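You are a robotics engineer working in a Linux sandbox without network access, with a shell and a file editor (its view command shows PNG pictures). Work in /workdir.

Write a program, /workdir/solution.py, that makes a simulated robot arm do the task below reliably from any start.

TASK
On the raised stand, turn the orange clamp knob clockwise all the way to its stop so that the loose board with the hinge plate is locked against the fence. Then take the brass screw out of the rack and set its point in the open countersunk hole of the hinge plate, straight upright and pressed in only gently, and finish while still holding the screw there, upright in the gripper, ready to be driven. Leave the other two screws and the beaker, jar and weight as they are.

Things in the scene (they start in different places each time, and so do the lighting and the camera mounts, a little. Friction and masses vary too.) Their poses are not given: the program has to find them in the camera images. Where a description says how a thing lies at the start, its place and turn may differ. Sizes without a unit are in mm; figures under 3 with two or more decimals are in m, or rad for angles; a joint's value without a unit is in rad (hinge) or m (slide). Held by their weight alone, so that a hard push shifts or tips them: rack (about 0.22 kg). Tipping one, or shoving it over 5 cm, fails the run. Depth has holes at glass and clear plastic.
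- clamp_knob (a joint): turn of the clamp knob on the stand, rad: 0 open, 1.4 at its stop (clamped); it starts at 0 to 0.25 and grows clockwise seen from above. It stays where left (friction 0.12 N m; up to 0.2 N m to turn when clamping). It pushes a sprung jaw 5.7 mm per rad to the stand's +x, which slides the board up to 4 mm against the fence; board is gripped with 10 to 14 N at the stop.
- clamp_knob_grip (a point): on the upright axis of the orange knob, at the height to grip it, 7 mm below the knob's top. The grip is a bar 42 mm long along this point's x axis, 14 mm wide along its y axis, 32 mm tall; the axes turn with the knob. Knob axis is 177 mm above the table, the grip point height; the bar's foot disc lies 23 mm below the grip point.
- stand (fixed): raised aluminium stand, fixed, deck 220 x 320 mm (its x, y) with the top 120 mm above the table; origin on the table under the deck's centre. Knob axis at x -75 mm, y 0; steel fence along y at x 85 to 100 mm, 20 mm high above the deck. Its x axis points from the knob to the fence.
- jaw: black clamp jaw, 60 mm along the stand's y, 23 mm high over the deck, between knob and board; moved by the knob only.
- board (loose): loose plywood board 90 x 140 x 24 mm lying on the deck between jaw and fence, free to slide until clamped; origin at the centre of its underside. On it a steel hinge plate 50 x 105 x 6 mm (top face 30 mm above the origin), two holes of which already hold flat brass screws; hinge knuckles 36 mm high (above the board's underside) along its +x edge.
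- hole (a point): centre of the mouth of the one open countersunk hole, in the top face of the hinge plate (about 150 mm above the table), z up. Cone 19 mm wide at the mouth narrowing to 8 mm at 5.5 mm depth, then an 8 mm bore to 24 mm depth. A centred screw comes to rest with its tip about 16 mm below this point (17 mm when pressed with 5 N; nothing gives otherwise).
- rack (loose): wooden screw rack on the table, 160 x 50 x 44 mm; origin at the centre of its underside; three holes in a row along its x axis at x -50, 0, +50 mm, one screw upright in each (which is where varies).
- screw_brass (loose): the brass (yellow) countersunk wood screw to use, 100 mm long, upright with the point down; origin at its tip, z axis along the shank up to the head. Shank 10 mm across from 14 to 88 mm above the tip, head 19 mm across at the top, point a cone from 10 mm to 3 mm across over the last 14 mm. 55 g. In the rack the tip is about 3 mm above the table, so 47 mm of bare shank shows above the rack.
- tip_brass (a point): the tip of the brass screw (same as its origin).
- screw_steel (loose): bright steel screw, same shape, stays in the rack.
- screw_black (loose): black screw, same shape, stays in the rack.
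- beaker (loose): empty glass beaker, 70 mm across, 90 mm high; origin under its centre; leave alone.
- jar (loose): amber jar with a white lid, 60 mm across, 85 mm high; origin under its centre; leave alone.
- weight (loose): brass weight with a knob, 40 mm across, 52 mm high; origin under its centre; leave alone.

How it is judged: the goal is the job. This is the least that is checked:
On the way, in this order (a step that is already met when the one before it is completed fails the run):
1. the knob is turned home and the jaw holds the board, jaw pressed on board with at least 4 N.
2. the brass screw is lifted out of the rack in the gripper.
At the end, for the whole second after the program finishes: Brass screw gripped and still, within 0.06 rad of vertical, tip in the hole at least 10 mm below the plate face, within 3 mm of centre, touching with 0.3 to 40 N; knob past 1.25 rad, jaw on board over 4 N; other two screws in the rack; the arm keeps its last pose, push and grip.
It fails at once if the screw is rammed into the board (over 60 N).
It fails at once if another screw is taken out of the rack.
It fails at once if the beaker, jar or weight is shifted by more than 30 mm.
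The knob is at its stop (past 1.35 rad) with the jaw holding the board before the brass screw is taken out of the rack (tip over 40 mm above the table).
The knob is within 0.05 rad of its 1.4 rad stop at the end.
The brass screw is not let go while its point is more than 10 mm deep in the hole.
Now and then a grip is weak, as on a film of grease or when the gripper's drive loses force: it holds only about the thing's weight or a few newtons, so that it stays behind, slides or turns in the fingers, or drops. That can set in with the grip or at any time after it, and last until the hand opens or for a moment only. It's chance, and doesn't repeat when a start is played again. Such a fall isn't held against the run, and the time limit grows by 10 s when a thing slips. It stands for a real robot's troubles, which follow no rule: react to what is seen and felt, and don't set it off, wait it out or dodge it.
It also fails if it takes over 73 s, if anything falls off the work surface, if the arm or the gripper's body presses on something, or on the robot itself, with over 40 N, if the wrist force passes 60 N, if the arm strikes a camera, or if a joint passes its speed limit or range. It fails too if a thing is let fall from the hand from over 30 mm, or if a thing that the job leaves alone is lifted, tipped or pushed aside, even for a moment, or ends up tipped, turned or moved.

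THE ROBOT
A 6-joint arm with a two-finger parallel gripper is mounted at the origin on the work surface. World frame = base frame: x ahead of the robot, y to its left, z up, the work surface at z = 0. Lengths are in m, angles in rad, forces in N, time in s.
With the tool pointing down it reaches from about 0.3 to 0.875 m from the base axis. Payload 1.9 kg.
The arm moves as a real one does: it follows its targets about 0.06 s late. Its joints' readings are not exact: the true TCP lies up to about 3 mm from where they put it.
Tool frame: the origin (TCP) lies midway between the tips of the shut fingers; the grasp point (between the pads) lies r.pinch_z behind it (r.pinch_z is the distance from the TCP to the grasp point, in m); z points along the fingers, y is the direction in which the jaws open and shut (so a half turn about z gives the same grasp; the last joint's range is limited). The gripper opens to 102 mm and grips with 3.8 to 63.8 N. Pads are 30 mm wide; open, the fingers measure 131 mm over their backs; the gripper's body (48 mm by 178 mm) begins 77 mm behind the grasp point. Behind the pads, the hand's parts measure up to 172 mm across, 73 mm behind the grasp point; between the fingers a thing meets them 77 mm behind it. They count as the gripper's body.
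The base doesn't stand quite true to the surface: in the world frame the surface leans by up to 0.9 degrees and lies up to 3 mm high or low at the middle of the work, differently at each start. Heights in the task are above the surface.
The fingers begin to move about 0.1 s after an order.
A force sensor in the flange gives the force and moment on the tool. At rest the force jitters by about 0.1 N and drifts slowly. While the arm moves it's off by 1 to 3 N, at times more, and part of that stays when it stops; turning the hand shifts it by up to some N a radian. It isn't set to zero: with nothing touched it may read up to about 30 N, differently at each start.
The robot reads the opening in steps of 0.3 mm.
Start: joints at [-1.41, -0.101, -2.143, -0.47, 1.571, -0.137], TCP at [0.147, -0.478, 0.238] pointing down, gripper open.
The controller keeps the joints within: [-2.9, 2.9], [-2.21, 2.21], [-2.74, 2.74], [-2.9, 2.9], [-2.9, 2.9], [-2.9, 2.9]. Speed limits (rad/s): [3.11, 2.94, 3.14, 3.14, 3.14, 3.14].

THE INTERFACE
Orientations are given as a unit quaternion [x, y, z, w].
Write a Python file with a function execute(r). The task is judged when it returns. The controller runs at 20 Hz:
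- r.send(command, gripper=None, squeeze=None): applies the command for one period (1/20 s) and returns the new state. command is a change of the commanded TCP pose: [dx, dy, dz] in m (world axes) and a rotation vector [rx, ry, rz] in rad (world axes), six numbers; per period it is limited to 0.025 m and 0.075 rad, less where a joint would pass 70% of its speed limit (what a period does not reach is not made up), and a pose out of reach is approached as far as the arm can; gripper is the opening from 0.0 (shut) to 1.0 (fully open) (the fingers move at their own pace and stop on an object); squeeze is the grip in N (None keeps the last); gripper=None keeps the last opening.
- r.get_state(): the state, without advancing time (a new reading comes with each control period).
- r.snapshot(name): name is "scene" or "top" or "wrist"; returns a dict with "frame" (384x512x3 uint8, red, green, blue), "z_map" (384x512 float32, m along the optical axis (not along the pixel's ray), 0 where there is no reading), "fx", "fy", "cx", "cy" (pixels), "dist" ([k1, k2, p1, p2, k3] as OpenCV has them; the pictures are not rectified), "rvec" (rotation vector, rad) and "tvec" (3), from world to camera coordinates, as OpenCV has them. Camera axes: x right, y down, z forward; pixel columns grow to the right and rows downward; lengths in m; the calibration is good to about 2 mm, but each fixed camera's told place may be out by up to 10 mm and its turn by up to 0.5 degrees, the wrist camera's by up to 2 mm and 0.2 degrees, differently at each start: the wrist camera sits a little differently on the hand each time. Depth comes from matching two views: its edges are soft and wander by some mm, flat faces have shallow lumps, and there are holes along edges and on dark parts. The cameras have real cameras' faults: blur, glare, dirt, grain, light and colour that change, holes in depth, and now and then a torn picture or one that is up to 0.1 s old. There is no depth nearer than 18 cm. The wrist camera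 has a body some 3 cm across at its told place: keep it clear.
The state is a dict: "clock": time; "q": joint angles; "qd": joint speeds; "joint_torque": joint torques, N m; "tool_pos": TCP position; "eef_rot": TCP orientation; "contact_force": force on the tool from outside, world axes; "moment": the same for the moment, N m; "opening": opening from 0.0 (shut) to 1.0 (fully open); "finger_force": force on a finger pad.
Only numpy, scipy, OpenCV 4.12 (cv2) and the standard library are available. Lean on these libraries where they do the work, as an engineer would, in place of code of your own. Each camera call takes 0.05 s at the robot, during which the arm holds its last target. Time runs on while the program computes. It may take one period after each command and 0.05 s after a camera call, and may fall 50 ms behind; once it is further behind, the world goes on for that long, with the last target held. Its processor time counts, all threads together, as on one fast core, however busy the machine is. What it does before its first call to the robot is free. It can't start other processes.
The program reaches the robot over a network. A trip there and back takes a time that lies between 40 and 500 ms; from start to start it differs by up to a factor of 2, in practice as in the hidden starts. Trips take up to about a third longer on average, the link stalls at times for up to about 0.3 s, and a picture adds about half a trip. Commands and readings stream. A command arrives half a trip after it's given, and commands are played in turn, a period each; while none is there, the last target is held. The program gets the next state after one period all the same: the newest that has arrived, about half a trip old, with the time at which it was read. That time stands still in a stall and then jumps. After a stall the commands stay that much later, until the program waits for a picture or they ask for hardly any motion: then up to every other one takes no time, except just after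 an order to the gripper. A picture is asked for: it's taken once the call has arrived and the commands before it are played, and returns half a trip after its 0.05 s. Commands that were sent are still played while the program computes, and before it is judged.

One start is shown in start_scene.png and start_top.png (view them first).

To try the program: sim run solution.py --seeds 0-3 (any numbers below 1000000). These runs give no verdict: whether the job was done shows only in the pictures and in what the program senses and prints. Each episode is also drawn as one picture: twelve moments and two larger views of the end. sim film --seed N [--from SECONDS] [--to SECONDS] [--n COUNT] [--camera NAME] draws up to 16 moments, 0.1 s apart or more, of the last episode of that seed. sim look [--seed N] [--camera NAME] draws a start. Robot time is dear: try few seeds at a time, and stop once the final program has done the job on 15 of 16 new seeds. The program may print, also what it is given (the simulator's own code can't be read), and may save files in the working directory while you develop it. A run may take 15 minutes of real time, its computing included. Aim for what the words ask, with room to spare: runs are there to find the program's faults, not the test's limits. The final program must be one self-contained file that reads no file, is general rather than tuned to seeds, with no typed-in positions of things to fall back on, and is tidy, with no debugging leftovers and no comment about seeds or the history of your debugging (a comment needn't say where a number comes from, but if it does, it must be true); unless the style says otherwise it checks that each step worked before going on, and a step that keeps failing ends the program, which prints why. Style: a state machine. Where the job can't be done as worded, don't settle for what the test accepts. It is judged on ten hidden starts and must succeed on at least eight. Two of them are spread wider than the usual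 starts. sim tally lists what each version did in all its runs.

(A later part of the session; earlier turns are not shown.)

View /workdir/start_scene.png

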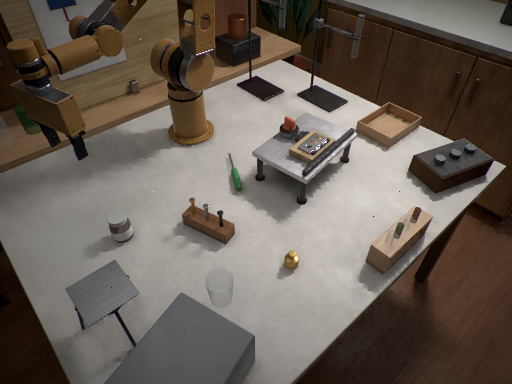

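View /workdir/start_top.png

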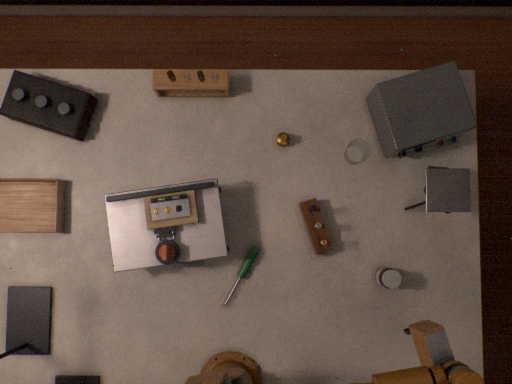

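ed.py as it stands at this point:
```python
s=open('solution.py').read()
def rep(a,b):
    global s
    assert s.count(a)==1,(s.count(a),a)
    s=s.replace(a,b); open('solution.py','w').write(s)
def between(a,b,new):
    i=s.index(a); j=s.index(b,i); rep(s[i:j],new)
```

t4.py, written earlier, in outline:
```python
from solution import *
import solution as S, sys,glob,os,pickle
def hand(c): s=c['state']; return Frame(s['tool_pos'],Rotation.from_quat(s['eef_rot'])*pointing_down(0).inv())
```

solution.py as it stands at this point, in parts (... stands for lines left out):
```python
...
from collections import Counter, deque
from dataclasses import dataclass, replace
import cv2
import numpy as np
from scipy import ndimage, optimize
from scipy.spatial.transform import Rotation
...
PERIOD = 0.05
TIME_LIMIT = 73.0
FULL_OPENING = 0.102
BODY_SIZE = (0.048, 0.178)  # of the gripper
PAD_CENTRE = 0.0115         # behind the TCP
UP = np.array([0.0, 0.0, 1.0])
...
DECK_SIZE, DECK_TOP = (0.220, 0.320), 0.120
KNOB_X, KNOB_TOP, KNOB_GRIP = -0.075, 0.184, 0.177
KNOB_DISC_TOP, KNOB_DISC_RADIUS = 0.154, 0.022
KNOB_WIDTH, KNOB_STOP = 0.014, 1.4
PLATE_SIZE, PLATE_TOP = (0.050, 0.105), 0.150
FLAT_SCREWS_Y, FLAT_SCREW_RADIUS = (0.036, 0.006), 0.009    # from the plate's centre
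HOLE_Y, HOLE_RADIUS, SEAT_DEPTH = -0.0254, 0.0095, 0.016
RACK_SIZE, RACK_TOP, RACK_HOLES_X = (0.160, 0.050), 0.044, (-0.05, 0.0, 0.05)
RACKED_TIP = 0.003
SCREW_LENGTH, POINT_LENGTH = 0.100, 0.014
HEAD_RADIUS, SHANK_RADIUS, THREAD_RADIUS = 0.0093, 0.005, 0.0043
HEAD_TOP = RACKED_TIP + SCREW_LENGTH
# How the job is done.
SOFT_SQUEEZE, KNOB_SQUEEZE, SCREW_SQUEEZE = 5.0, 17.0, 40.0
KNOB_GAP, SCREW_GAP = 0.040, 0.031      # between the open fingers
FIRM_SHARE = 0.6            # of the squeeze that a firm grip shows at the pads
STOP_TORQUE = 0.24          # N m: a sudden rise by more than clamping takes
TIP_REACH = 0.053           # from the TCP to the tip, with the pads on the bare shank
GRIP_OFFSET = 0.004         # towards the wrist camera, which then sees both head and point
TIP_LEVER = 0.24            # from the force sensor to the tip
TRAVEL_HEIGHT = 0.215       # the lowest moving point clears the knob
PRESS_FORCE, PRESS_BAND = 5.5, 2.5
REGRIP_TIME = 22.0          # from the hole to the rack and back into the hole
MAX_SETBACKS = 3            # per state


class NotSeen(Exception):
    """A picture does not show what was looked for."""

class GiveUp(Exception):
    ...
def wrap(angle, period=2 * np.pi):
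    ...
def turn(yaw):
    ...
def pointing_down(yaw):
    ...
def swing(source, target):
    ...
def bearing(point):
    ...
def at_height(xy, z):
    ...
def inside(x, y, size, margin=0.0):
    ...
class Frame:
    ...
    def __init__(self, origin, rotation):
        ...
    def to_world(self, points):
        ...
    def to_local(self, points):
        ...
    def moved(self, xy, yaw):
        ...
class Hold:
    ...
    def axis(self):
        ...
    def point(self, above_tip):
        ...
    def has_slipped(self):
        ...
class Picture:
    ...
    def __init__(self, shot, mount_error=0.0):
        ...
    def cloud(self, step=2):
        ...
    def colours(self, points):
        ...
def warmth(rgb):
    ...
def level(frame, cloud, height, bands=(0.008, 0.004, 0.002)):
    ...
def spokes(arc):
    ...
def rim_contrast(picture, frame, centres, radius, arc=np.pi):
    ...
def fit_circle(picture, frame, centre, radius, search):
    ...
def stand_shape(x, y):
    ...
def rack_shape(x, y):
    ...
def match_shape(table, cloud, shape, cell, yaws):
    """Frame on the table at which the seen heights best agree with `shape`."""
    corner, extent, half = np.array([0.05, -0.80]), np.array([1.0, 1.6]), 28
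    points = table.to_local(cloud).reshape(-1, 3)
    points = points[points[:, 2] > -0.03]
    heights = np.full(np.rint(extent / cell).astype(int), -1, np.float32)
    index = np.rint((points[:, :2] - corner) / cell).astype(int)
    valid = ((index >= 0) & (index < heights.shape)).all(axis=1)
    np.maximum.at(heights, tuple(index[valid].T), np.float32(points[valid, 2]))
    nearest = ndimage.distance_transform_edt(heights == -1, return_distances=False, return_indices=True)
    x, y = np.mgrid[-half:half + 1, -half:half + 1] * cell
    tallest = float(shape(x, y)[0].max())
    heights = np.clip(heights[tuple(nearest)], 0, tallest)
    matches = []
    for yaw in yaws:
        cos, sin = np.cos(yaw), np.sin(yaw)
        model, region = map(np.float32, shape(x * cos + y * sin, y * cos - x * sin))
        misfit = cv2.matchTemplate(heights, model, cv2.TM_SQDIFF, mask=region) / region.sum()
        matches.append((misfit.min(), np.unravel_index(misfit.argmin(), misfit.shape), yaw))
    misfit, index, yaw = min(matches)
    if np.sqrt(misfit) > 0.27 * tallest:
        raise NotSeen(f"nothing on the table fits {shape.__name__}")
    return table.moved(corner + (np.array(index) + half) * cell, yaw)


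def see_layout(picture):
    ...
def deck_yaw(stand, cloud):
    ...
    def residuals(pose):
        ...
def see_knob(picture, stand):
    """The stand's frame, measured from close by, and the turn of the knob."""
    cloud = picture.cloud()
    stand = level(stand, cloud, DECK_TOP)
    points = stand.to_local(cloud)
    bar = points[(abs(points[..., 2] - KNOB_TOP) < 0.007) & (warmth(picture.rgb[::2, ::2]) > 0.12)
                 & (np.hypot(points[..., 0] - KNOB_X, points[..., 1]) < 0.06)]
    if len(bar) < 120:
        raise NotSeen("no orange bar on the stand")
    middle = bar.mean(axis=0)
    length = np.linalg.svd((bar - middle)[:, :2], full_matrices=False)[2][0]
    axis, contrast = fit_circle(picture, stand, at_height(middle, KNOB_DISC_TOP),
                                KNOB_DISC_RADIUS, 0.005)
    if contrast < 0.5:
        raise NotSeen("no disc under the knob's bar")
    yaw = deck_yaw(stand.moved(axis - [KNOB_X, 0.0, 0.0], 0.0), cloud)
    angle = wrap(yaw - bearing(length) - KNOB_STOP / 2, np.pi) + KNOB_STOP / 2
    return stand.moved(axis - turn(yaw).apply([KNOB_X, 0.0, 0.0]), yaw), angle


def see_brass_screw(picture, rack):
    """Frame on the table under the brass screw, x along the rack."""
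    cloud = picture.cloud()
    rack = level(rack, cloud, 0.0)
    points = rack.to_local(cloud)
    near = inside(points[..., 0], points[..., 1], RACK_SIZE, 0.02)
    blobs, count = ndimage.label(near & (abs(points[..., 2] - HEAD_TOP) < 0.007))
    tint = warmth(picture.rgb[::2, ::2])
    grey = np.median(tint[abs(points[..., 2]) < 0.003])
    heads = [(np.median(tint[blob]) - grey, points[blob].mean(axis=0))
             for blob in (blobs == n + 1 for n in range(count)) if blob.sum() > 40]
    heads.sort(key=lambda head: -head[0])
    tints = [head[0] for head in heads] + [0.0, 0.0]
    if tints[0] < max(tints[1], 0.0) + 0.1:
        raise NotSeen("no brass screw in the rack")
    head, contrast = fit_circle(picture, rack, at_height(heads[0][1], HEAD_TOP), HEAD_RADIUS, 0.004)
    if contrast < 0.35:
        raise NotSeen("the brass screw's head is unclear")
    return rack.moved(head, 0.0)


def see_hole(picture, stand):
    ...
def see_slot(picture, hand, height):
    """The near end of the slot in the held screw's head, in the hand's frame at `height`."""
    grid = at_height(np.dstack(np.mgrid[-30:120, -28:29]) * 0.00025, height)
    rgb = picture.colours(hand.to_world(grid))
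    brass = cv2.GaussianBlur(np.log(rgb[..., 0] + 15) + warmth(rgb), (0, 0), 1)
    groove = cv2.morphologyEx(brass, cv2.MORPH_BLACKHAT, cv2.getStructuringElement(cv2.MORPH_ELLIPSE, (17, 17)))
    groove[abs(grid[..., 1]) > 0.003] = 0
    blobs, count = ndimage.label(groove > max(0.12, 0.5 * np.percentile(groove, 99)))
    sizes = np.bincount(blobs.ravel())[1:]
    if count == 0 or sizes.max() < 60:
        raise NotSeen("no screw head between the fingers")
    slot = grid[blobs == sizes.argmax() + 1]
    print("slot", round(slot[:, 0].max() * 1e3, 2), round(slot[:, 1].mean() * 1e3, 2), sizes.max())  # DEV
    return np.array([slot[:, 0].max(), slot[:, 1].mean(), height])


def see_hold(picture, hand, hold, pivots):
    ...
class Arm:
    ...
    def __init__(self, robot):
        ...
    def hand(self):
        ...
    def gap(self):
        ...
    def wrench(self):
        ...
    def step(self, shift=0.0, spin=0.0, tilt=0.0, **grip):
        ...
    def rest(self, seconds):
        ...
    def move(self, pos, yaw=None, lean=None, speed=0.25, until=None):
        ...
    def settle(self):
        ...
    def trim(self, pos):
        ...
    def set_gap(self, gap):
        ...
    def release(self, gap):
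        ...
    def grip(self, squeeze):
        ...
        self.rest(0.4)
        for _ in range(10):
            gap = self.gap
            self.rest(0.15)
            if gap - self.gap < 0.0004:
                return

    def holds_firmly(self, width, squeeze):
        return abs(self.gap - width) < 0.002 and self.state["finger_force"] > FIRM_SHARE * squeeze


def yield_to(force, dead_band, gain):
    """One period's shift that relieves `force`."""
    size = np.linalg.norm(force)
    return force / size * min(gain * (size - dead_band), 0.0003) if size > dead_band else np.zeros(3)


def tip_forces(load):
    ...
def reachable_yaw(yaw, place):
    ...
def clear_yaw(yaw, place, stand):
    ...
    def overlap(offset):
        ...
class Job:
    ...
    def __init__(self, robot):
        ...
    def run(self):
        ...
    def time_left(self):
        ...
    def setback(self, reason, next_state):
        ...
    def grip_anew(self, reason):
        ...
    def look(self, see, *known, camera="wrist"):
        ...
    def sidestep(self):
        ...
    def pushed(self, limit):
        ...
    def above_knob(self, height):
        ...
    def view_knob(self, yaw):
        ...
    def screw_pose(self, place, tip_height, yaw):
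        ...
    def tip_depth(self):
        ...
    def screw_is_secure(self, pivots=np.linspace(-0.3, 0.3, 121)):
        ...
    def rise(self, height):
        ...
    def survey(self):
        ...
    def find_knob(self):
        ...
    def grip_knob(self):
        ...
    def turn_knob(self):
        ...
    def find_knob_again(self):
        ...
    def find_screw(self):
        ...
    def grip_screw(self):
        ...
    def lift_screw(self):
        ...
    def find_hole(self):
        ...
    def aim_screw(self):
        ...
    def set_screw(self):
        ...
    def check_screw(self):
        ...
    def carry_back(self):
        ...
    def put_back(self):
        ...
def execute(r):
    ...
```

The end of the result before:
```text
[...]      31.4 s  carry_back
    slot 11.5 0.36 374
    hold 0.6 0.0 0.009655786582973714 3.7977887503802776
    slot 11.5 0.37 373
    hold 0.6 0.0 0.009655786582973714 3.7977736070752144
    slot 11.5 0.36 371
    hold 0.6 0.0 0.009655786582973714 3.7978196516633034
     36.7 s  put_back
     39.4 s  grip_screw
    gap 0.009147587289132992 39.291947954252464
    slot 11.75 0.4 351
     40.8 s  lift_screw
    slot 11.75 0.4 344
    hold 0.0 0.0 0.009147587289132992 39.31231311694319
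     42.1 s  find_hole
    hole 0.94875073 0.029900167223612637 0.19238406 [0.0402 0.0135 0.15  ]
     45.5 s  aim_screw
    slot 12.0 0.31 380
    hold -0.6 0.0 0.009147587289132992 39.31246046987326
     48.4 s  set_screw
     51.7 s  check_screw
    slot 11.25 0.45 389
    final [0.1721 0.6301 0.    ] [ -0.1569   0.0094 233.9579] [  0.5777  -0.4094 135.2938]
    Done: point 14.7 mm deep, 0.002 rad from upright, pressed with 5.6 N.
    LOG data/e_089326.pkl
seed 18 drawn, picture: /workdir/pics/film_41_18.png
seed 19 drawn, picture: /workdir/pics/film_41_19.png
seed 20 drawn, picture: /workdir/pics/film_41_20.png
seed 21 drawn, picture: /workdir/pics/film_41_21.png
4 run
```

```bash
cd /workdir; python3 - <<'E'
from ed import *
rep("np.mgrid[-30:120, -28:29]","np.mgrid[-30:80, -28:29]")
between("    sizes = np.bincount","    print(\"slot\"",'''    strengths = np.bincount(blobs.ravel(), groove.ravel() ** 2)[1:]
    if count == 0 or strengths.max() < 4.0:
        raise NotSeen("no screw head between the fingers")
    slot = grid[blobs == strengths.argmax() + 1]
''')
rep("sizes.max())","strengths.max().round())")
E
cat > t5.py <<'E'
from t4 import *
import builtins
rows=[]
for f in sorted(glob.glob('data/[de]_*'),key=os.path.getmtime):
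    S.print=lambda *a:None
    log,p,m=prep(f); S.print=lambda *a:builtins.print('(%.1f %d)'%(a[1],a[3]),end=' ')
    print('\n',f,end=' ')
    for c in [c for c in p if c['state']['opening']<.12]:
        try: see_slot(Picture(c,m),hand(c),.047)
        except NotSeen: print('none')
        if '084317' in f: im=cv2.resize(c['frame'][195:300,200:275,::-1],None,fx=3,fy=3,interpolation=cv2.INTER_CUBIC); rows.append(np.uint8(255*(im/im.max())**0.6))
rows+=[rows[0]*0]*(16-len(rows))
cv2.imwrite('m.png',np.vstack([np.hstack(rows[:8]),np.hstack(rows[8:16])]))
E
python3 t5.py
```

View /workdir/m.png

```bash
cd /workdir; sed -n '/^class Job/,$p' solution.py
```

```text

 data/d_072879.pkl (11.8 323) (11.8 302) (13.0 244) (13.0 235) (13.0 246) 
 data/d_106343.pkl (11.2 295) (11.2 273) (12.5 203) (11.8 197) (13.0 220) 
 data/d_076841.pkl (10.0 283) (10.0 268) (10.0 245) (10.0 250) (10.0 263) 
 data/d_080346.pkl (11.0 295) (12.5 295) (12.0 303) (12.0 288) (12.2 183) (12.2 198) (12.5 206) 
 data/d_074583.pkl (11.0 326) (11.0 301) (10.8 315) (10.8 354) (11.5 325) (11.2 325) (11.2 316) (11.0 286) (11.0 314) (11.0 423) 
 data/e_096574.pkl (9.0 165) (9.0 153) (8.8 131) (8.8 131) (8.8 158) 
 data/e_117703.pkl (11.2 421) (11.2 380) (12.0 353) (12.0 335) (12.2 346) (11.8 353) (12.2 328) (11.8 391) (11.8 380) (11.8 318) (11.5 346) (11.5 357) 
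 data/e_089326.pkl (11.5 396) (11.5 373) (11.5 364) (11.8 340) (11.2 347) (11.5 344) (11.5 328) (11.8 400) (11.8 385) (12.0 383) (12.0 358) (12.0 324) 
 data/e_084317.pkl (8.8 117) (8.8 116) (9.8 60) (9.0 75) (10.0 45) (9.2 65) (9.8 56) none
none
none
none
(5.2 59) (5.2 60) (4.5 34) (4.5 39) (4.5 40)
```

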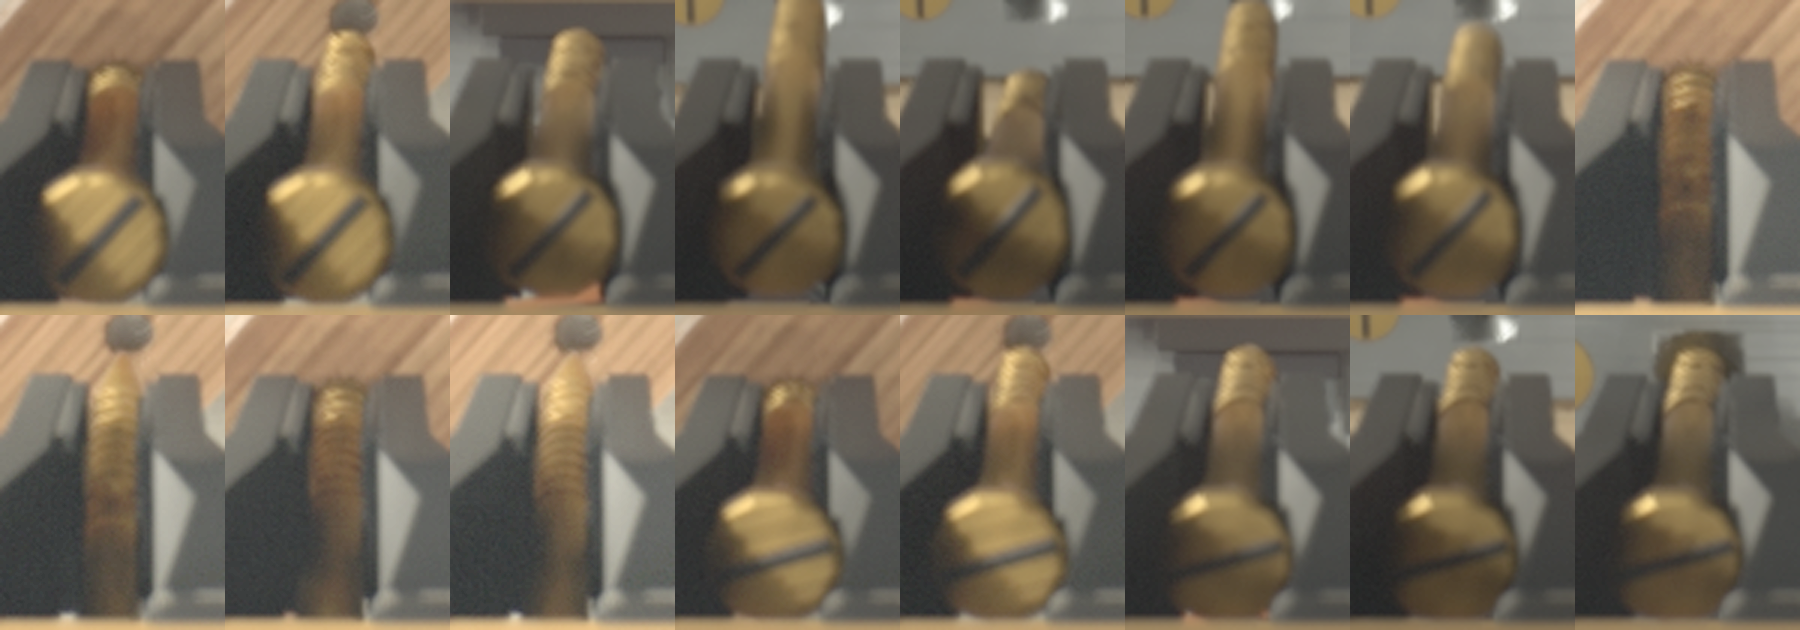

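```text
class Job:
    """The state machine. Each state is a method that checks its work and returns the next."""

    def __init__(self, robot):
        self.robot, self.arm = robot, Arm(robot)
        self.setbacks = Counter()
        self.state = self.survey
        self.mount_error = np.zeros(3)                  # of the wrist camera, in its own axes
        self.picture = None                             # the latest one
        self.stand = self.rack = None
        self.socket = self.hole = None                  # frames under the racked screw and the hole
        self.knob_angle = self.open_yaw = None          # open_yaw: the hand's yaw at knob angle 0
        self.rack_yaw = self.hole_yaw = None
        self.hold = None
        self.unloaded = None                            # the wrench with nothing touched

    def run(self):
        try:
            while self.state:
                print(f"{self.arm.state['clock']:5.1f} s  {self.state.__name__}")
                if self.time_left() < 0:
                    raise GiveUp("out of time")
                self.state = self.state()
        except (GiveUp, NotSeen) as reason:
            print(f"Stopped in {self.state.__name__}: {reason}.")

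    # Helpers

    def time_left(self):
        return TIME_LIMIT - self.arm.state["clock"]

    def setback(self, reason, next_state):
        """Goes on with `next_state`, unless the present state keeps failing."""
        print(f"         {reason}")
        self.setbacks[self.state.__name__] += 1
        if self.setbacks[self.state.__name__] > MAX_SETBACKS:
            raise GiveUp(f"it keeps failing ({reason})")
        return next_state

    def grip_anew(self, reason):
        if self.arm.gap < SHANK_RADIUS:
            raise GiveUp("the screw has dropped out of the hand")
        if self.time_left() < REGRIP_TIME:
            raise GiveUp(f"{reason}, and there is no time for a new grip")
        return self.setback(reason, self.carry_back)

    def look(self, see, *known, camera="wrist"):
        """Applies `see` to a picture; tries new pictures if one is spoilt."""
        for tries_left in (2, 1, 0):
            self.picture = Picture(self.robot.snapshot(camera), self.mount_error if camera == "wrist" else 0.0)
            try:
                return see(self.picture, *known)
            except NotSeen:
                if not tries_left:
                    raise

    def sidestep(self):
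        """Shift of the viewpoint for a state that is being tried again, against glare and dirt."""
        tries = self.setbacks[self.state.__name__]
        return np.array([0.0, 0.015 * tries * (-1) ** tries, 0.005 * tries])

    def pushed(self, limit):
        """A test for a guarded move: has the force changed by `limit` from what it is now?"""
        before = self.arm.wrench[:3]
        return lambda: np.linalg.norm(self.arm.wrench[:3] - before) > limit

    def above_knob(self, height):
        return self.stand.to_world([KNOB_X, 0.0, height])

    def view_knob(self, yaw):
        self.arm.move(self.above_knob(0.228) + turn(yaw).apply([-0.04, 0.005, 0.0] + self.sidestep()), yaw)
        self.arm.settle()
        return self.look(see_knob, self.stand)

    def screw_pose(self, place, tip_height, yaw):
        """Position, yaw and lean of the hand that hold the screw upright over `place`."""
        lean = swing(turn(yaw).apply(self.hold.axis), place.normal)
        tip = (Rotation.from_rotvec(lean) * turn(yaw)).apply(self.hold.point(0.0))
        return place.to_world(tip_height * UP) - tip, yaw, lean

    def tip_depth(self):
        return PLATE_TOP - self.hole.to_local(self.arm.hand.to_world(self.hold.point(0.0)))[2]

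    def screw_is_secure(self, pivots=np.linspace(-0.3, 0.3, 121)):
        """Measures the screw in the hand; False if the grip is weak or the screw has slipped."""
        self.arm.settle()
        try:
            seen = self.look(see_hold, self.arm.hand, self.hold, pivots)
        except NotSeen:
            return False
        print("hold", round(seen.slide * 1e3, 1), round(seen.pivot, 3), self.arm.gap, self.arm.state["finger_force"])  # DEV
        self.hold = seen if seen.has_slipped() else replace(seen, slide=0.0, pivot=0.0)
        return self.arm.holds_firmly(2 * SHANK_RADIUS, SCREW_SQUEEZE) and not seen.has_slipped()

    def rise(self, height):
        """Straight up, until the TCP is at least `height` above the table."""
        below = height - self.stand.to_local(self.arm.pos)[2]
        if below > 0.002:
            self.arm.move(self.arm.pos + below * self.stand.normal)

    # States

    def survey(self):
        self.stand, self.rack = self.look(see_layout, camera="top")
        halfway = reachable_yaw(self.stand.yaw - KNOB_STOP / 2, self.above_knob(0.0))
        self.open_yaw = halfway + KNOB_STOP / 2
        return self.find_knob

    def find_knob(self):
        """Looks from both ends of the turn: the knob's seeming shift is the camera's mount error."""
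        stands, hands = [], []
        for yaw in (self.open_yaw - KNOB_STOP, self.open_yaw):
            try:
                self.stand, self.knob_angle = self.view_knob(yaw)
            except NotSeen as reason:
                return self.setback(reason, self.find_knob)
            stands.append(self.above_knob(KNOB_DISC_TOP))
            hands.append(self.arm.hand.axes)
        error = at_height(np.linalg.solve((hands[1] - hands[0])[:2, :2], (stands[0] - stands[1])[:2]), 0.0)
        print("mount", error * 1e3, self.knob_angle, self.stand.yaw)  # DEV
        if np.linalg.norm(error) > 0.006:
            return self.setback("the two views of the knob disagree", self.find_knob)
        shift = hands[1] @ error
        self.mount_error = shift @ self.picture.camera.axes
        self.stand = Frame(self.stand.origin + shift, self.stand.rotation)
        self.open_yaw += wrap(self.stand.yaw - self.open_yaw, np.pi)
        return self.grip_knob

    def grip_knob(self):
        arm = self.arm
        arm.set_gap(KNOB_GAP)
        arm.move(self.above_knob(KNOB_TOP + 0.015), self.open_yaw - self.knob_angle, swing(UP, self.stand.normal))
        target = self.above_knob(KNOB_GRIP - PAD_CENTRE)
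        if not arm.move(target, speed=0.05, until=self.pushed(10.0)):
            self.rise(TRAVEL_HEIGHT)
            return self.setback("the fingers met something beside the knob", self.find_knob_again)
        arm.trim(target)
        self.unloaded = arm.rest(0.1)
        arm.grip(SOFT_SQUEEZE)      # lets the pads slide into place on the rigid knob
        arm.step(squeeze=KNOB_SQUEEZE)
        arm.rest(0.35)
        if not arm.holds_firmly(KNOB_WIDTH, KNOB_SQUEEZE):
            arm.release(KNOB_GAP)
            return self.setback("no firm grip on the knob", self.find_knob_again)
        return self.turn_knob

    def turn_knob(self):
        """Turns until the stop is felt, giving way to side forces, then checks by eye."""
        arm, rate, stop_angle = self.arm, 0.0, None
        torques = deque(maxlen=10)      # only recent ones: the sensor's zero wanders as the hand turns
        while stop_angle is None and self.open_yaw - arm.yaw < KNOB_STOP + 0.15:
            load = arm.wrench - self.unloaded
            if not arm.holds_firmly(KNOB_WIDTH, KNOB_SQUEEZE) or np.linalg.norm(load[:3]) > 35.0:
                break
            if self.open_yaw - arm.yaw > KNOB_STOP - 0.1:
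                torques.append(load[3:] @ self.stand.normal)
            if torques and torques[-1] - min(torques) > STOP_TORQUE:
                stop_angle = wrap(self.open_yaw - arm.hand.yaw)
                break
            remaining = KNOB_STOP - (self.open_yaw - arm.yaw)
            rate = min(rate + 0.005, np.clip(0.15 * remaining, 0.007, 0.035))
            arm.step(yield_to(load[:3], 2.0, 5e-6), spin=-rate)
            if not arm.fresh:
                arm.rest(PERIOD)
        print("turn", stop_angle, load, arm.gap, arm.state["finger_force"])  # DEV
        arm.release(1.5 * KNOB_GAP)
        self.rise(KNOB_TOP + 0.015)
        _, seen_angle = self.view_knob(arm.yaw)
        print("seen", seen_angle)  # DEV
        if stop_angle is None or stop_angle < KNOB_STOP - 0.05 or seen_angle < KNOB_STOP - 0.08:
            return self.setback(f"the knob is not surely home ({seen_angle:.2f} rad)", self.find_knob_again)
        print(f"         stop felt at {stop_angle:.2f} rad, knob seen at {seen_angle:.2f} rad")
        return self.find_screw

    def find_knob_again(self):
        self.rise(KNOB_TOP + 0.015)
        self.stand, self.knob_angle = self.view_knob(self.arm.yaw)
        self.open_yaw += wrap(self.stand.yaw - self.open_yaw, np.pi)
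        return self.grip_knob

    def find_screw(self):
        arm = self.arm
        self.rack_yaw = reachable_yaw(self.rack.yaw, self.rack.origin)
        offset = turn(self.rack_yaw).apply([-0.045, 0.005, 0.0] + self.sidestep())
        self.rise(TRAVEL_HEIGHT)
        arm.set_gap(FULL_OPENING)
        arm.move(self.rack.to_world(0.228 * UP) + offset, self.rack_yaw)
        arm.move(self.rack.to_world(0.170 * UP) + offset)
        arm.settle()
        try:
            self.socket = self.look(see_brass_screw, self.rack)
        except NotSeen as reason:
            return self.setback(reason, self.find_screw)
        self.hold = Hold()
        arm.set_gap(SCREW_GAP)
        self.rack_yaw = clear_yaw(self.rack_yaw, self.socket.origin, self.stand)
        arm.move(*self.screw_pose(self.socket, HEAD_TOP + 0.015 - TIP_REACH, self.rack_yaw))
        return self.grip_screw

    def grip_screw(self):
        arm = self.arm
        self.hold = Hold()
        pose = self.screw_pose(self.socket, RACKED_TIP, self.rack_yaw)
        if not arm.move(*pose, speed=0.06, until=self.pushed(8.0)):
            return self.setback("the fingers met something beside the screw", self.find_screw)
        arm.trim(pose[0])
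        arm.grip(SCREW_SQUEEZE)
        print("gap", arm.gap, arm.state["finger_force"])  # DEV
        if not arm.holds_firmly(2 * SHANK_RADIUS, SCREW_SQUEEZE):
            on_shank = abs(arm.gap - 2 * SHANK_RADIUS) < 0.002
            arm.release(SCREW_GAP)
            return self.setback("no firm grip on the screw", self.grip_screw if on_shank else self.find_screw)
        shank_x = arm.hand.to_local(self.socket.to_world((RACKED_TIP + TIP_REACH) * UP))[0]
        try:
            slot_x = self.look(see_slot, arm.hand, SCREW_LENGTH - TIP_REACH)[0]
        except NotSeen as reason:
            arm.release(SCREW_GAP)
            return self.setback(reason, self.find_screw)
        self.hold = Hold(shank_x, slot_x - shank_x)
        return self.lift_screw

    def lift_screw(self):
        self.arm.move(self.arm.pos + (RACK_TOP + 0.010) * self.socket.normal, speed=0.06)
        if not self.screw_is_secure(pivots=[0.0]):      # the point does not stand out against the wood
            return self.setback("the grip gave way", self.put_back)
        return self.find_hole

    def find_hole(self):
        self.rise(TRAVEL_HEIGHT + TIP_REACH)
        view = self.stand.to_world([0.0, 0.0, TRAVEL_HEIGHT + TIP_REACH] + self.sidestep())
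        self.hole_yaw = reachable_yaw(self.stand.yaw, view)
        self.arm.move(view, self.hole_yaw, speed=0.22)
        self.arm.settle()
        try:
            self.hole = self.look(see_hole, self.stand)
        except NotSeen as reason:
            return self.setback(reason, self.find_hole)
        return self.aim_screw

    def aim_screw(self):
        """Checks the screw in the hand against the grey plate, then brings it over the hole."""
        arm = self.arm
        arm.move(*self.screw_pose(self.hole, PLATE_TOP + 0.040, self.hole_yaw))
        if not self.screw_is_secure() and self.time_left() > REGRIP_TIME:
            return self.grip_anew("the screw has slipped or the grip is weak")
        pose = self.screw_pose(self.hole, PLATE_TOP + 0.004, self.hole_yaw)
        arm.move(*pose, speed=0.04)
        arm.trim(pose[0])
        self.unloaded = arm.rest(0.2)
        return self.set_screw

    def set_screw(self):
        """Feeds the point in, letting the hole centre it, until it bears gently."""
        arm = self.arm
        steady, deadline = 0, arm.state["clock"] + min(8.0, self.time_left() - 2.0)
        while steady < 8 and arm.state["clock"] < deadline:
            press, side = tip_forces(arm.wrench - self.unloaded)
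            depth = self.tip_depth()
            if depth > SEAT_DEPTH + 0.006 or arm.state["finger_force"] < FIRM_SHARE * SCREW_SQUEEZE:
                return self.grip_anew("the screw gives way in the fingers")
            if abs(press - PRESS_FORCE) < PRESS_BAND:
                feed = 0.0
            elif depth < SEAT_DEPTH - 0.006 and press < 2.0:
                feed = 0.0005
                self.unloaded[2] += 0.1 * press     # the sensor's zero shifts while the arm moves
            else:
                feed = np.clip(3e-5 * (PRESS_FORCE - press), -0.0003, 0.00015)
            steady = steady + 1 if feed == 0.0 and np.linalg.norm(side) < 1.5 else 0
            arm.step(yield_to(side, 0.4, 5e-5) - feed * self.hole.normal)
            if not arm.fresh:
                arm.rest(PERIOD)
        return self.check_screw

    def check_screw(self):
        arm = self.arm
        arm.settle()
        depth = self.tip_depth()
        if depth < SEAT_DEPTH - 0.0055:
            return self.setback(f"the point is stuck only {depth * 1000:.1f} mm deep", self.find_hole)
        seated = replace(self.hold, slide=self.hold.slide + depth - SEAT_DEPTH)
        head = self.look(see_slot, arm.hand, seated.point(SCREW_LENGTH)[2]) - [seated.slot_end, 0.0, 0.0]
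        tilt = np.hypot(*self.hole.to_local(arm.hand.to_world(head))[:2]) / (SCREW_LENGTH - POINT_LENGTH)
        press, side = tip_forces(arm.rest(0.2) - self.unloaded)
        print("final", side, self.hole.to_local(arm.hand.to_world(head))*1e3, self.hole.to_local(self.arm.hand.to_world(self.hold.point(0.0))) * 1e3)  # DEV
        result = f"point {depth * 1000:.1f} mm deep, {tilt:.3f} rad from upright, pressed with {press:.1f} N"
        if tilt > 0.04 or arm.state["finger_force"] < FIRM_SHARE * SCREW_SQUEEZE:
            return self.grip_anew(f"the screw is crooked or loosely held ({result})")
        if abs(press - PRESS_FORCE) > PRESS_BAND + 0.7 or np.linalg.norm(side) > 2.5:
            return self.setback(f"the screw does not bear evenly ({result})", self.set_screw)
        print(f"Done: {result}.")
        return None

    def carry_back(self):
        """The screw may not be let go in the hole, so a new grip is taken in the rack."""
        arm = self.arm
        arm.move(arm.pos + (self.tip_depth() + 0.040) * self.hole.normal, speed=0.06)
        pivots = []
        for _ in range(3):
            self.screw_is_secure()
            pivots.append(self.hold.pivot)
        if np.ptp(pivots) > 0.04:       # it swings by its head, so it hangs plumb however the hand leans
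            self.hold = replace(self.hold, slide=-0.004, pivot=0.0)
        self.rise(TRAVEL_HEIGHT + TIP_REACH)
        arm.move(*self.screw_pose(self.socket, TRAVEL_HEIGHT, self.rack_yaw), speed=0.22)
        arm.move(*self.screw_pose(self.socket, RACK_TOP + 0.015, self.rack_yaw))
        return self.put_back

    def put_back(self):
        arm = self.arm
        arm.settle()
        if arm.gap < SHANK_RADIUS:
            return self.setback("the screw is not in the hand", self.find_screw)
        arm.move(*self.screw_pose(self.socket, RACKED_TIP + 0.002, self.rack_yaw), speed=0.03, until=self.pushed(5.0))
        arm.settle()
        if self.socket.to_local(arm.hand.to_world(self.hold.point(0.0)))[2] > RACK_TOP / 2:
            raise GiveUp("the screw does not go back into the rack")
        arm.release(SCREW_GAP)
        return self.grip_screw


def execute(r):
    Job(r).run()
```

```bash
cd /workdir; cp solution.py dev_version.py; sed -i '/# DEV$/d' solution.py; python3 - <<'E'
from ed import *
rep("REGRIP_TIME = 22.0","REGRIP_TIME = 25.0")
rep('''            arm.release(SCREW_GAP)
            return self.setback(reason, self.find_screw)''','''            arm.release(SCREW_GAP)
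            return self.setback(reason, self.grip_screw)''')
rep('''    def sidestep(self):''','''    def locate(self, see, near):
        """The frame that `see` finds in two pictures in a row, so that a torn one cannot mislead."""
        self.arm.settle()
        found = self.look(see, near)
        for _ in range(3):
            before, found = found, self.look(see, near)
            if np.linalg.norm(found.origin - before.origin) < 0.001:
                return Frame((found.origin + before.origin) / 2, found.rotation)
        raise NotSeen("the pictures disagree")

    def sidestep(self):''')
rep("        arm.settle()\n        try:\n            self.socket = self.look(","        try:\n            self.socket = self.locate(")
rep("        self.arm.settle()\n        try:\n            self.hole = self.look(","        try:\n            self.hole = self.locate(")
rep('''            seen = self.look(see_hold, self.arm.hand, self.hold, pivots)
''','''            seen = self.look(see_hold, self.arm.hand, self.hold, pivots)
            if seen.has_slipped():      # believed only if a second picture shows it too
                seen = self.look(see_hold, self.arm.hand, self.hold, pivots)
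''')
rep("pivots=np.linspace(-0.3, 0.3, 121))","pivots=PIVOTS)")
rep("TIP_LEVER = ","PIVOTS = np.linspace(-0.3, 0.3, 121)    # turns of the screw in the fingers that are looked for\nTIP_LEVER = ")
rep('''            if depth > SEAT_DEPTH + 0.006 or arm.state["finger_force"] < FIRM_SHARE * SCREW_SQUEEZE:''','''            weak = not arm.squeezes(SCREW_SQUEEZE) and self.time_left() > REGRIP_TIME
            if weak or depth > SEAT_DEPTH + 0.006:''')
rep('''arm.state["finger_force"] < FIRM_SHARE * SCREW_SQUEEZE''',"not arm.squeezes(SCREW_SQUEEZE)")
between("    def holds_firmly","def yield_to",'''    def squeezes(self, squeeze):
        return self.state["finger_force"] > FIRM_SHARE * squeeze

    def holds_firmly(self, width, squeeze):
        return abs(self.gap - width) < 0.002 and self.squeezes(squeeze)


''')
between("        seated = replace","        press, side = tip_forces(arm.rest",'''        tilt = np.median([self.seated_tilt() for _ in range(3)])
''')
rep("    def screw_is_secure",'''    def seated_tilt(self):
        """Tilt of the screw whose point sits in the hole, from where its head is seen."""
        hand = self.arm.hand
        height = hand.to_local(self.hole.to_world((PLATE_TOP - SEAT_DEPTH + SCREW_LENGTH) * UP))[2]
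        head = self.look(see_slot, hand, height) - [self.hold.slot_end, 0.0, 0.0]
        return np.hypot(*self.hole.to_local(hand.to_world(head))[:2]) / (SCREW_LENGTH - POINT_LENGTH)

    def screw_is_secure''')
rep("while stop_angle is None and self.open_yaw","while self.open_yaw")
rep("        stands, hands = [], []","        knobs, hands = [], []"); rep("stands.append","knobs.append"); rep("(stands[0] - stands[1])","(knobs[0] - knobs[1])")
rep("            self.rise(TRAVEL_HEIGHT)\n            return self.setback(\"the fingers met","            return self.setback(\"the fingers met")
rep('''        self.stand, self.knob_angle = self.view_knob(self.arm.yaw)
''','''        try:
            self.stand, self.knob_angle = self.view_knob(self.arm.yaw)
        except NotSeen as reason:
            return self.setback(reason, self.find_knob_again)
''')
rep('''        _, seen_angle = self.view_knob(arm.yaw)
''','''        try:
            _, seen_angle = self.view_knob(arm.yaw)
        except NotSeen as reason:
            return self.setback(reason, self.find_knob_again)
''')
E
sed -e 's/^    if np.sqrt(misfit)/    print("misfit %.2f"%(np.sqrt(misfit)\/tallest),end=" ")\n&/' -e 's/^    if tints\[0\]/    print("tints",np.round(tints[:3],2),end=" ")\n&/' -e 's/^    if contrast </    print("c %.2f"%contrast,end=" ")\n&/' -e 's/^    if len(bar)/    print("bar",len(bar),end=" ")\n&/' solution.py > solx.py
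cat > t6.py <<'E'
from solx import *
import glob,pickle
for f in sorted(glob.glob('data/[bcde]_*')):
    log,p=pickle.load(open(f,'rb')); print('\n',f[5:13],end=' ')
    st,rk=see_layout(Picture(p[0]))
    for c in (p[1],p[2],[c for c in p if .5<c['state']['opening']<.7][0]):
        st,a=see_knob(Picture(c),st); print('y%.3f a%.2f|'%(st.yaw,a),end=' ')
    c=[c for c in p if c['state']['opening']>.9 and c['state']['tool_pos'][2]<.2][0]
    see_brass_screw(Picture(c),rk)
    M=np.array([s['moment'][2] for s in log if .13<s['opening']<.16 and s['finger_force']>10]); print('jump %.2f'%(M[-6:].max()-M[-12:].min()),end='')
E
python3 t6.py
```

```bash
cd /workdir; sim run solution.py --seeds 100-107 | grep -v -E '^ +[0-9.]+ s  '
```

```text

 b_067481 misfit 0.22 misfit 0.19 bar 340 c 0.83 y0.393 a0.10| bar 329 c 0.86 y0.394 a0.11| bar 328 c 0.80 y0.393 a1.40| tints [ 0.34 -0.04 -0.06] c 0.56 jump 0.57
 b_082804 misfit 0.20 misfit 0.19 bar 372 c 0.84 y-0.563 a0.04| bar 324 c 0.88 y-0.564 a0.04| bar 325 c 0.90 y-0.562 a1.40| tints [ 0.35 -0.01 -0.04] c 0.63 jump 0.55
 b_087529 misfit 0.23 misfit 0.20 bar 386 c 0.89 y0.025 a0.00| bar 343 c 0.94 y0.028 a0.01| bar 342 c 0.93 y0.027 a1.39| tints [ 0.36  0.01 -0.02] c 0.68 jump 0.46
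 b_089940 misfit 0.21 misfit 0.16 bar 337 c 0.88 y0.196 a0.03| bar 318 c 0.90 y0.196 a0.06| bar 301 c 0.95 y0.196 a1.42| tints [ 0.34 -0.01 -0.03] c 0.61 jump 0.56
 b_094009 misfit 0.21 misfit 0.18 bar 328 c 0.82 y0.029 a0.17| bar 319 c 0.83 y0.032 a0.19| bar 317 c 0.87 y0.029 a1.38| tints [ 0.3   0.02 -0.  ] c 0.58 jump 0.56
 b_107101 misfit 0.20 misfit 0.18 bar 326 c 0.77 y-0.269 a0.02| bar 334 c 0.84 y-0.267 a0.00| bar 316 c 0.83 y-0.269 a1.38| tints [ 0.28 -0.01 -0.05] c 0.52 jump 0.59
 c_074482 misfit 0.20 misfit 0.18 bar 333 c 0.78 y-0.519 a0.03| bar 310 c 0.78 y-0.515 a0.03| bar 318 c 0.84 y-0.516 a1.41| tints [ 0.35 -0.01 -0.03] c 0.57 jump 0.51
 c_075197 misfit 0.23 misfit 0.19 bar 354 c 0.84 y0.564 a0.23| bar 324 c 0.83 y0.567 a0.22| bar 325 c 0.80 y0.566 a1.39| tints [ 0.29 -0.05 -0.05] c 0.61 jump 0.54
 c_087529 misfit 0.23 misfit 0.20 bar 387 c 0.90 y0.027 a0.01| bar 349 c 0.95 y0.028 a0.01| bar 349 c 0.93 y0.032 a1.40| tints [ 0.36  0.01 -0.02] c 0.68 jump 0.62
 c_092589 misfit 0.21 misfit 0.18 bar 346 c 0.75 y-0.396 a0.19| bar 327 c 0.85 y-0.395 a0.21| bar 309 c 0.84 y-0.396 a1.41| tints [ 0.33 -0.03 -0.03] c 0.68 jump 0.58
 c_094553 misfit 0.22 misfit 0.19 bar 337 c 0.90 y0.125 a0.04| bar 317 c 0.92 y0.129 a0.04| bar 312 c 0.88 y0.127 a1.41| tints [ 0.38  0.   -0.02] c 0.58 jump 0.57
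 c_112979 misfit 0.21 misfit 0.19 bar 333 c 0.75 y0.024 a0.08| bar 308 c 0.79 y0.024 a0.13| bar 331 c 0.81 y0.021 a1.39| tints [ 0.32 -0.   -0.01] c 0.55 jump 0.58
 c_113229 misfit 0.20 misfit 0.17 bar 342 c 0.86 y-0.142 a0.22| bar 310 c 0.87 y-0.144 a0.22| bar 320 c 0.90 y-0.143 a1.40| tints [ 0.34 -0.01 -0.06] c 0.64 jump 0.66
 c_123276 misfit 0.20 misfit 0.20 bar 337 c 0.83 y0.135 a0.09| bar 327 c 0.88 y0.133 a0.10| bar 327 c 0.92 y0.133 a1.42| tints [ 0.33 -0.02 -0.06] c 0.59 jump 0.53
 d_072879 misfit 0.20 misfit 0.18 bar 337 c 0.82 y0.081 a0.22| bar 316 c 0.87 y0.080 a0.21| bar 314 c 0.84 y0.079 a1.39| tints [ 0.31 -0.02 -0.04] c 0.53 jump 0.59
 d_074583 misfit 0.21 misfit 0.19 bar 365 c 0.85 y0.026 a0.15| bar 342 c 0.89 y0.026 a0.16| bar 347 c 0.91 y0.024 a1.23| tints [ 0.35  0.04 -0.01] c 0.63 jump 0.63
 d_076841 misfit 0.20 misfit 0.19 bar 324 c 0.84 y0.158 a0.02| bar 324 c 0.88 y0.160 a-0.00| bar 325 c 0.86 y0.155 a0.43| tints [ 0.36  0.   -0.02] c 0.64 jump 0.65
 d_080346 misfit 0.20 misfit 0.19 bar 329 c 0.81 y-0.254 a0.09| bar 313 c 0.75 y-0.252 a0.09| bar 322 c 0.82 y-0.253 a1.39| tints [ 0.28  0.03 -0.05] c 0.54 jump 0.59
 d_106343 misfit 0.22 misfit 0.18 bar 339 c 0.80 y0.383 a0.17| bar 340 c 0.87 y0.384 a0.17| bar 330 c 0.84 y0.383 a1.39| tints [ 0.34  0.   -0.02] c 0.63 jump 0.65
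 e_084317 misfit 0.20 misfit 0.19 bar 348 c 0.78 y0.034 a0.15| bar 322 c 0.77 y0.040 a0.16| bar 316 c 0.79 y0.034 a1.38| tints [ 0.29 -0.06 -0.07] c 0.56 jump 0.50
 e_089326 misfit 0.20 misfit 0.18 bar 310 c 0.81 y-0.280 a0.04| bar 345 c 0.87 y-0.277 a0.04| bar 340 c 0.86 y-0.278 a1.38| tints [ 0.34  0.   -0.04] c 0.67 jump 0.45
 e_096574 misfit 0.20 misfit 0.21 bar 339 c 0.79 y-0.482 a0.16| bar 318 c 0.84 y-0.482 a0.13| bar 324 c 0.83 y-0.485 a1.40| tints [ 0.34 -0.02 -0.03] c 0.59 jump 0.49
 e_117703 misfit 0.19 misfit 0.19 bar 308 c 0.81 y0.222 a0.24| bar 332 c 0.89 y0.220 a0.24| bar 327 c 0.93 y0.221 a1.38| tints [ 0.35 -0.03 -0.05] c 0.59 jump 0.46
```

```text
seed 100: ran (38.84 s, 0.12 s of it while the program computed)
  peaks (forces smoothed over 0.04 s; joint_speed as a share of its limit): {'wrist_N': 11.19, 'joint_speed': 0.56}
  printed:
             stop felt at 1.41 rad, knob seen at 1.40 rad
             no firm grip on the screw
    Done: point 14.7 mm deep, 0.009 rad from upright, pressed with 5.8 N.
seed 101: ran (35.57 s, 0.13 s of it while the program computed)
  peaks (forces smoothed over 0.04 s; joint_speed as a share of its limit): {'wrist_N': 10.53, 'joint_speed': 0.56}
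  printed:
             stop felt at 1.41 rad, knob seen at 1.33 rad
    Done: point 16.7 mm deep, 0.017 rad from upright, pressed with 6.1 N.
seed 102: ran (35.74 s, 0.12 s of it while the program computed)
  peaks (forces smoothed over 0.04 s; joint_speed as a share of its limit): {'wrist_N': 11.46, 'joint_speed': 0.57}
  printed:
             stop felt at 1.41 rad, knob seen at 1.41 rad
    Done: point 15.9 mm deep, 0.013 rad from upright, pressed with 5.6 N.
seed 103: ran (36.06 s, 0.14 s of it while the program computed)
  peaks (forces smoothed over 0.04 s; joint_speed as a share of its limit): {'wrist_N': 10.71, 'joint_speed': 0.56}
  printed:
             stop felt at 1.41 rad, knob seen at 1.40 rad
    Done: point 16.3 mm deep, 0.014 rad from upright, pressed with 5.6 N.
seed 104: ran (35.43 s, 0.12 s of it while the program computed)
  peaks (forces smoothed over 0.04 s; joint_speed as a share of its limit): {'wrist_N': 9.2, 'joint_speed': 0.57}
  printed:
             stop felt at 1.41 rad, knob seen at 1.40 rad
    Done: point 15.5 mm deep, 0.007 rad from upright, pressed with 5.2 N.
seed 105: ran (39.88 s, 0.11 s of it while the program computed)
  peaks (forces smoothed over 0.04 s; joint_speed as a share of its limit): {'wrist_N': 12.77, 'joint_speed': 0.56}
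  printed:
             stop felt at 1.41 rad, knob seen at 1.40 rad
             no firm grip on the screw
    Done: point 16.7 mm deep, 0.020 rad from upright, pressed with 6.3 N.
seed 106: ran (35.83 s, 0.12 s of it while the program computed)
  peaks (forces smoothed over 0.04 s; joint_speed as a share of its limit): {'wrist_N': 8.85, 'joint_speed': 0.56}
  printed:
             stop felt at 1.40 rad, knob seen at 1.40 rad
    Done: point 15.0 mm deep, 0.012 rad from upright, pressed with 5.7 N.
seed 107: ran (34.63 s, 0.28 s of it while the program computed)
  peaks (forces smoothed over 0.04 s; joint_speed as a share of its limit): {'wrist_N': 12.71, 'joint_speed': 0.56}
  printed:
             stop felt at 1.41 rad, knob seen at 1.39 rad
    Done: point 16.9 mm deep, 0.015 rad from upright, pressed with 5.7 N.
seed 100 drawn, picture: /workdir/pics/film_49_100.png
seed 101 drawn, picture: /workdir/pics/film_49_101.png
seed 102 drawn, picture: /workdir/pics/film_49_102.png
seed 103 drawn, picture: /workdir/pics/film_49_103.png
seed 104 drawn, picture: /workdir/pics/film_49_104.png
seed 105 drawn, picture: /workdir/pics/film_49_105.png
seed 106 drawn, picture: /workdir/pics/film_49_106.png
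seed 107 drawn, picture: /workdir/pics/film_49_107.png
8 run
```

```bash
cd /workdir; python3 - <<'E'
from ed import *
between("    bar = points[","    if len(bar)",'''    blobs, _ = ndimage.label((abs(points[..., 2] - KNOB_TOP) < 0.007) & (warmth(picture.rgb[::2, ::2]) > 0.12)
                             & (np.hypot(points[..., 0] - KNOB_X, points[..., 1]) < 0.06))
    sizes = np.bincount(blobs.ravel())
    bar = points[(blobs > 0) & (sizes[blobs] > 30)]     # without specks from the fingers' edges
''')
rep("0.27 * tallest","0.32 * tallest")
E
sed -e 's/^        matches.append.*/&; ALL.append(misfit)/' -e 's/^    matches = \[\]/&; ALL=[]/' -e 's/^    if np.sqrt(misfit)/    A=np.min(ALL,0); A[max(0,index[0]-14):index[0]+15,max(0,index[1]-14):index[1]+15]=1; print("misfit %.2f next %.2f"%(np.sqrt(misfit)\/tallest,A.min()**.5\/tallest),end=" ")\n&/' solution.py > solx.py; python3 t6.py
python3 -c "
import cv2,numpy as np
im=[cv2.imread(f'pics/film_49_{s}.png')[675:,:600] for s in range(100,108)]
cv2.imwrite('m.png',cv2.resize(np.vstack([np.hstack(im[:4]),np.hstack(im[4:])]),None,fx=.8,fy=.8))"
```

View /workdir/m.png

```text

 b_067481 misfit 0.22 next 0.26 misfit 0.19 next 0.31 y0.393 a0.10| y0.394 a0.11| y0.393 a1.40| jump 0.57
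 b_082804 misfit 0.20 next 0.26 misfit 0.19 next 0.31 y-0.563 a0.04| y-0.564 a0.04| y-0.562 a1.40| jump 0.55
 b_087529 misfit 0.23 next 0.25 misfit 0.20 next 0.30 y0.025 a0.00| y0.028 a0.01| y0.027 a1.39| jump 0.46
 b_089940 misfit 0.21 next 0.27 misfit 0.16 next 0.31 y0.196 a0.03| y0.196 a0.06| y0.196 a1.42| jump 0.56
 b_094009 misfit 0.21 next 0.25 misfit 0.18 next 0.30 y0.029 a0.17| y0.032 a0.19| y0.029 a1.38| jump 0.56
 b_107101 misfit 0.20 next 0.25 misfit 0.18 next 0.32 y-0.269 a0.02| y-0.267 a0.00| y-0.269 a1.38| jump 0.59
 c_074482 misfit 0.20 next 0.26 misfit 0.18 next 0.32 y-0.519 a0.03| y-0.515 a0.03| y-0.516 a1.41| jump 0.51
 c_075197 misfit 0.23 next 0.26 misfit 0.19 next 0.30 y0.564 a0.23| y0.567 a0.22| y0.566 a1.39| jump 0.54
 c_087529 misfit 0.23 next 0.25 misfit 0.20 next 0.30 y0.027 a0.01| y0.028 a0.01| y0.032 a1.40| jump 0.62
 c_092589 misfit 0.21 next 0.27 misfit 0.18 next 0.30 y-0.396 a0.19| y-0.395 a0.21| y-0.396 a1.41| jump 0.58
 c_094553 misfit 0.22 next 0.26 misfit 0.19 next 0.32 y0.125 a0.04| y0.129 a0.04| y0.127 a1.41| jump 0.57
 c_112979 misfit 0.21 next 0.26 misfit 0.19 next 0.31 y0.024 a0.08| y0.024 a0.13| y0.021 a1.39| jump 0.58
 c_113229 misfit 0.20 next 0.24 misfit 0.17 next 0.31 y-0.142 a0.22| y-0.144 a0.22| y-0.143 a1.40| jump 0.66
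 c_123276 misfit 0.20 next 0.25 misfit 0.20 next 0.31 y0.135 a0.09| y0.133 a0.10| y0.133 a1.42| jump 0.53
 d_072879 misfit 0.20 next 0.25 misfit 0.18 next 0.31 y0.081 a0.22| y0.080 a0.21| y0.079 a1.39| jump 0.59
 d_074583 misfit 0.21 next 0.26 misfit 0.19 next 0.32 y0.026 a0.15| y0.026 a0.16| y0.024 a1.39| jump 0.63
 d_076841 misfit 0.20 next 0.27 misfit 0.19 next 0.30 y0.158 a0.02| y0.160 a-0.00| y0.155 a0.43| jump 0.65
 d_080346 misfit 0.20 next 0.26 misfit 0.19 next 0.31 y-0.254 a0.09| y-0.252 a0.09| y-0.253 a1.39| jump 0.59
 d_106343 misfit 0.22 next 0.25 misfit 0.18 next 0.29 y0.383 a0.17| y0.384 a0.17| y0.383 a1.39| jump 0.65
 e_084317 misfit 0.20 next 0.26 misfit 0.19 next 0.30 y0.034 a0.15| y0.040 a0.16| y0.034 a1.38| jump 0.50
 e_089326 misfit 0.20 next 0.26 misfit 0.18 next 0.32 y-0.280 a0.04| y-0.277 a0.04| y-0.278 a1.42| jump 0.45
 e_096574 misfit 0.20 next 0.26 misfit 0.21 next 0.31 y-0.482 a0.16| y-0.482 a0.13| y-0.485 a1.40| jump 0.49
 e_117703 misfit 0.19 next 0.25 misfit 0.19 next 0.31 y0.222 a0.24| y0.220 a0.24| y0.221 a1.38| jump 0.46
```

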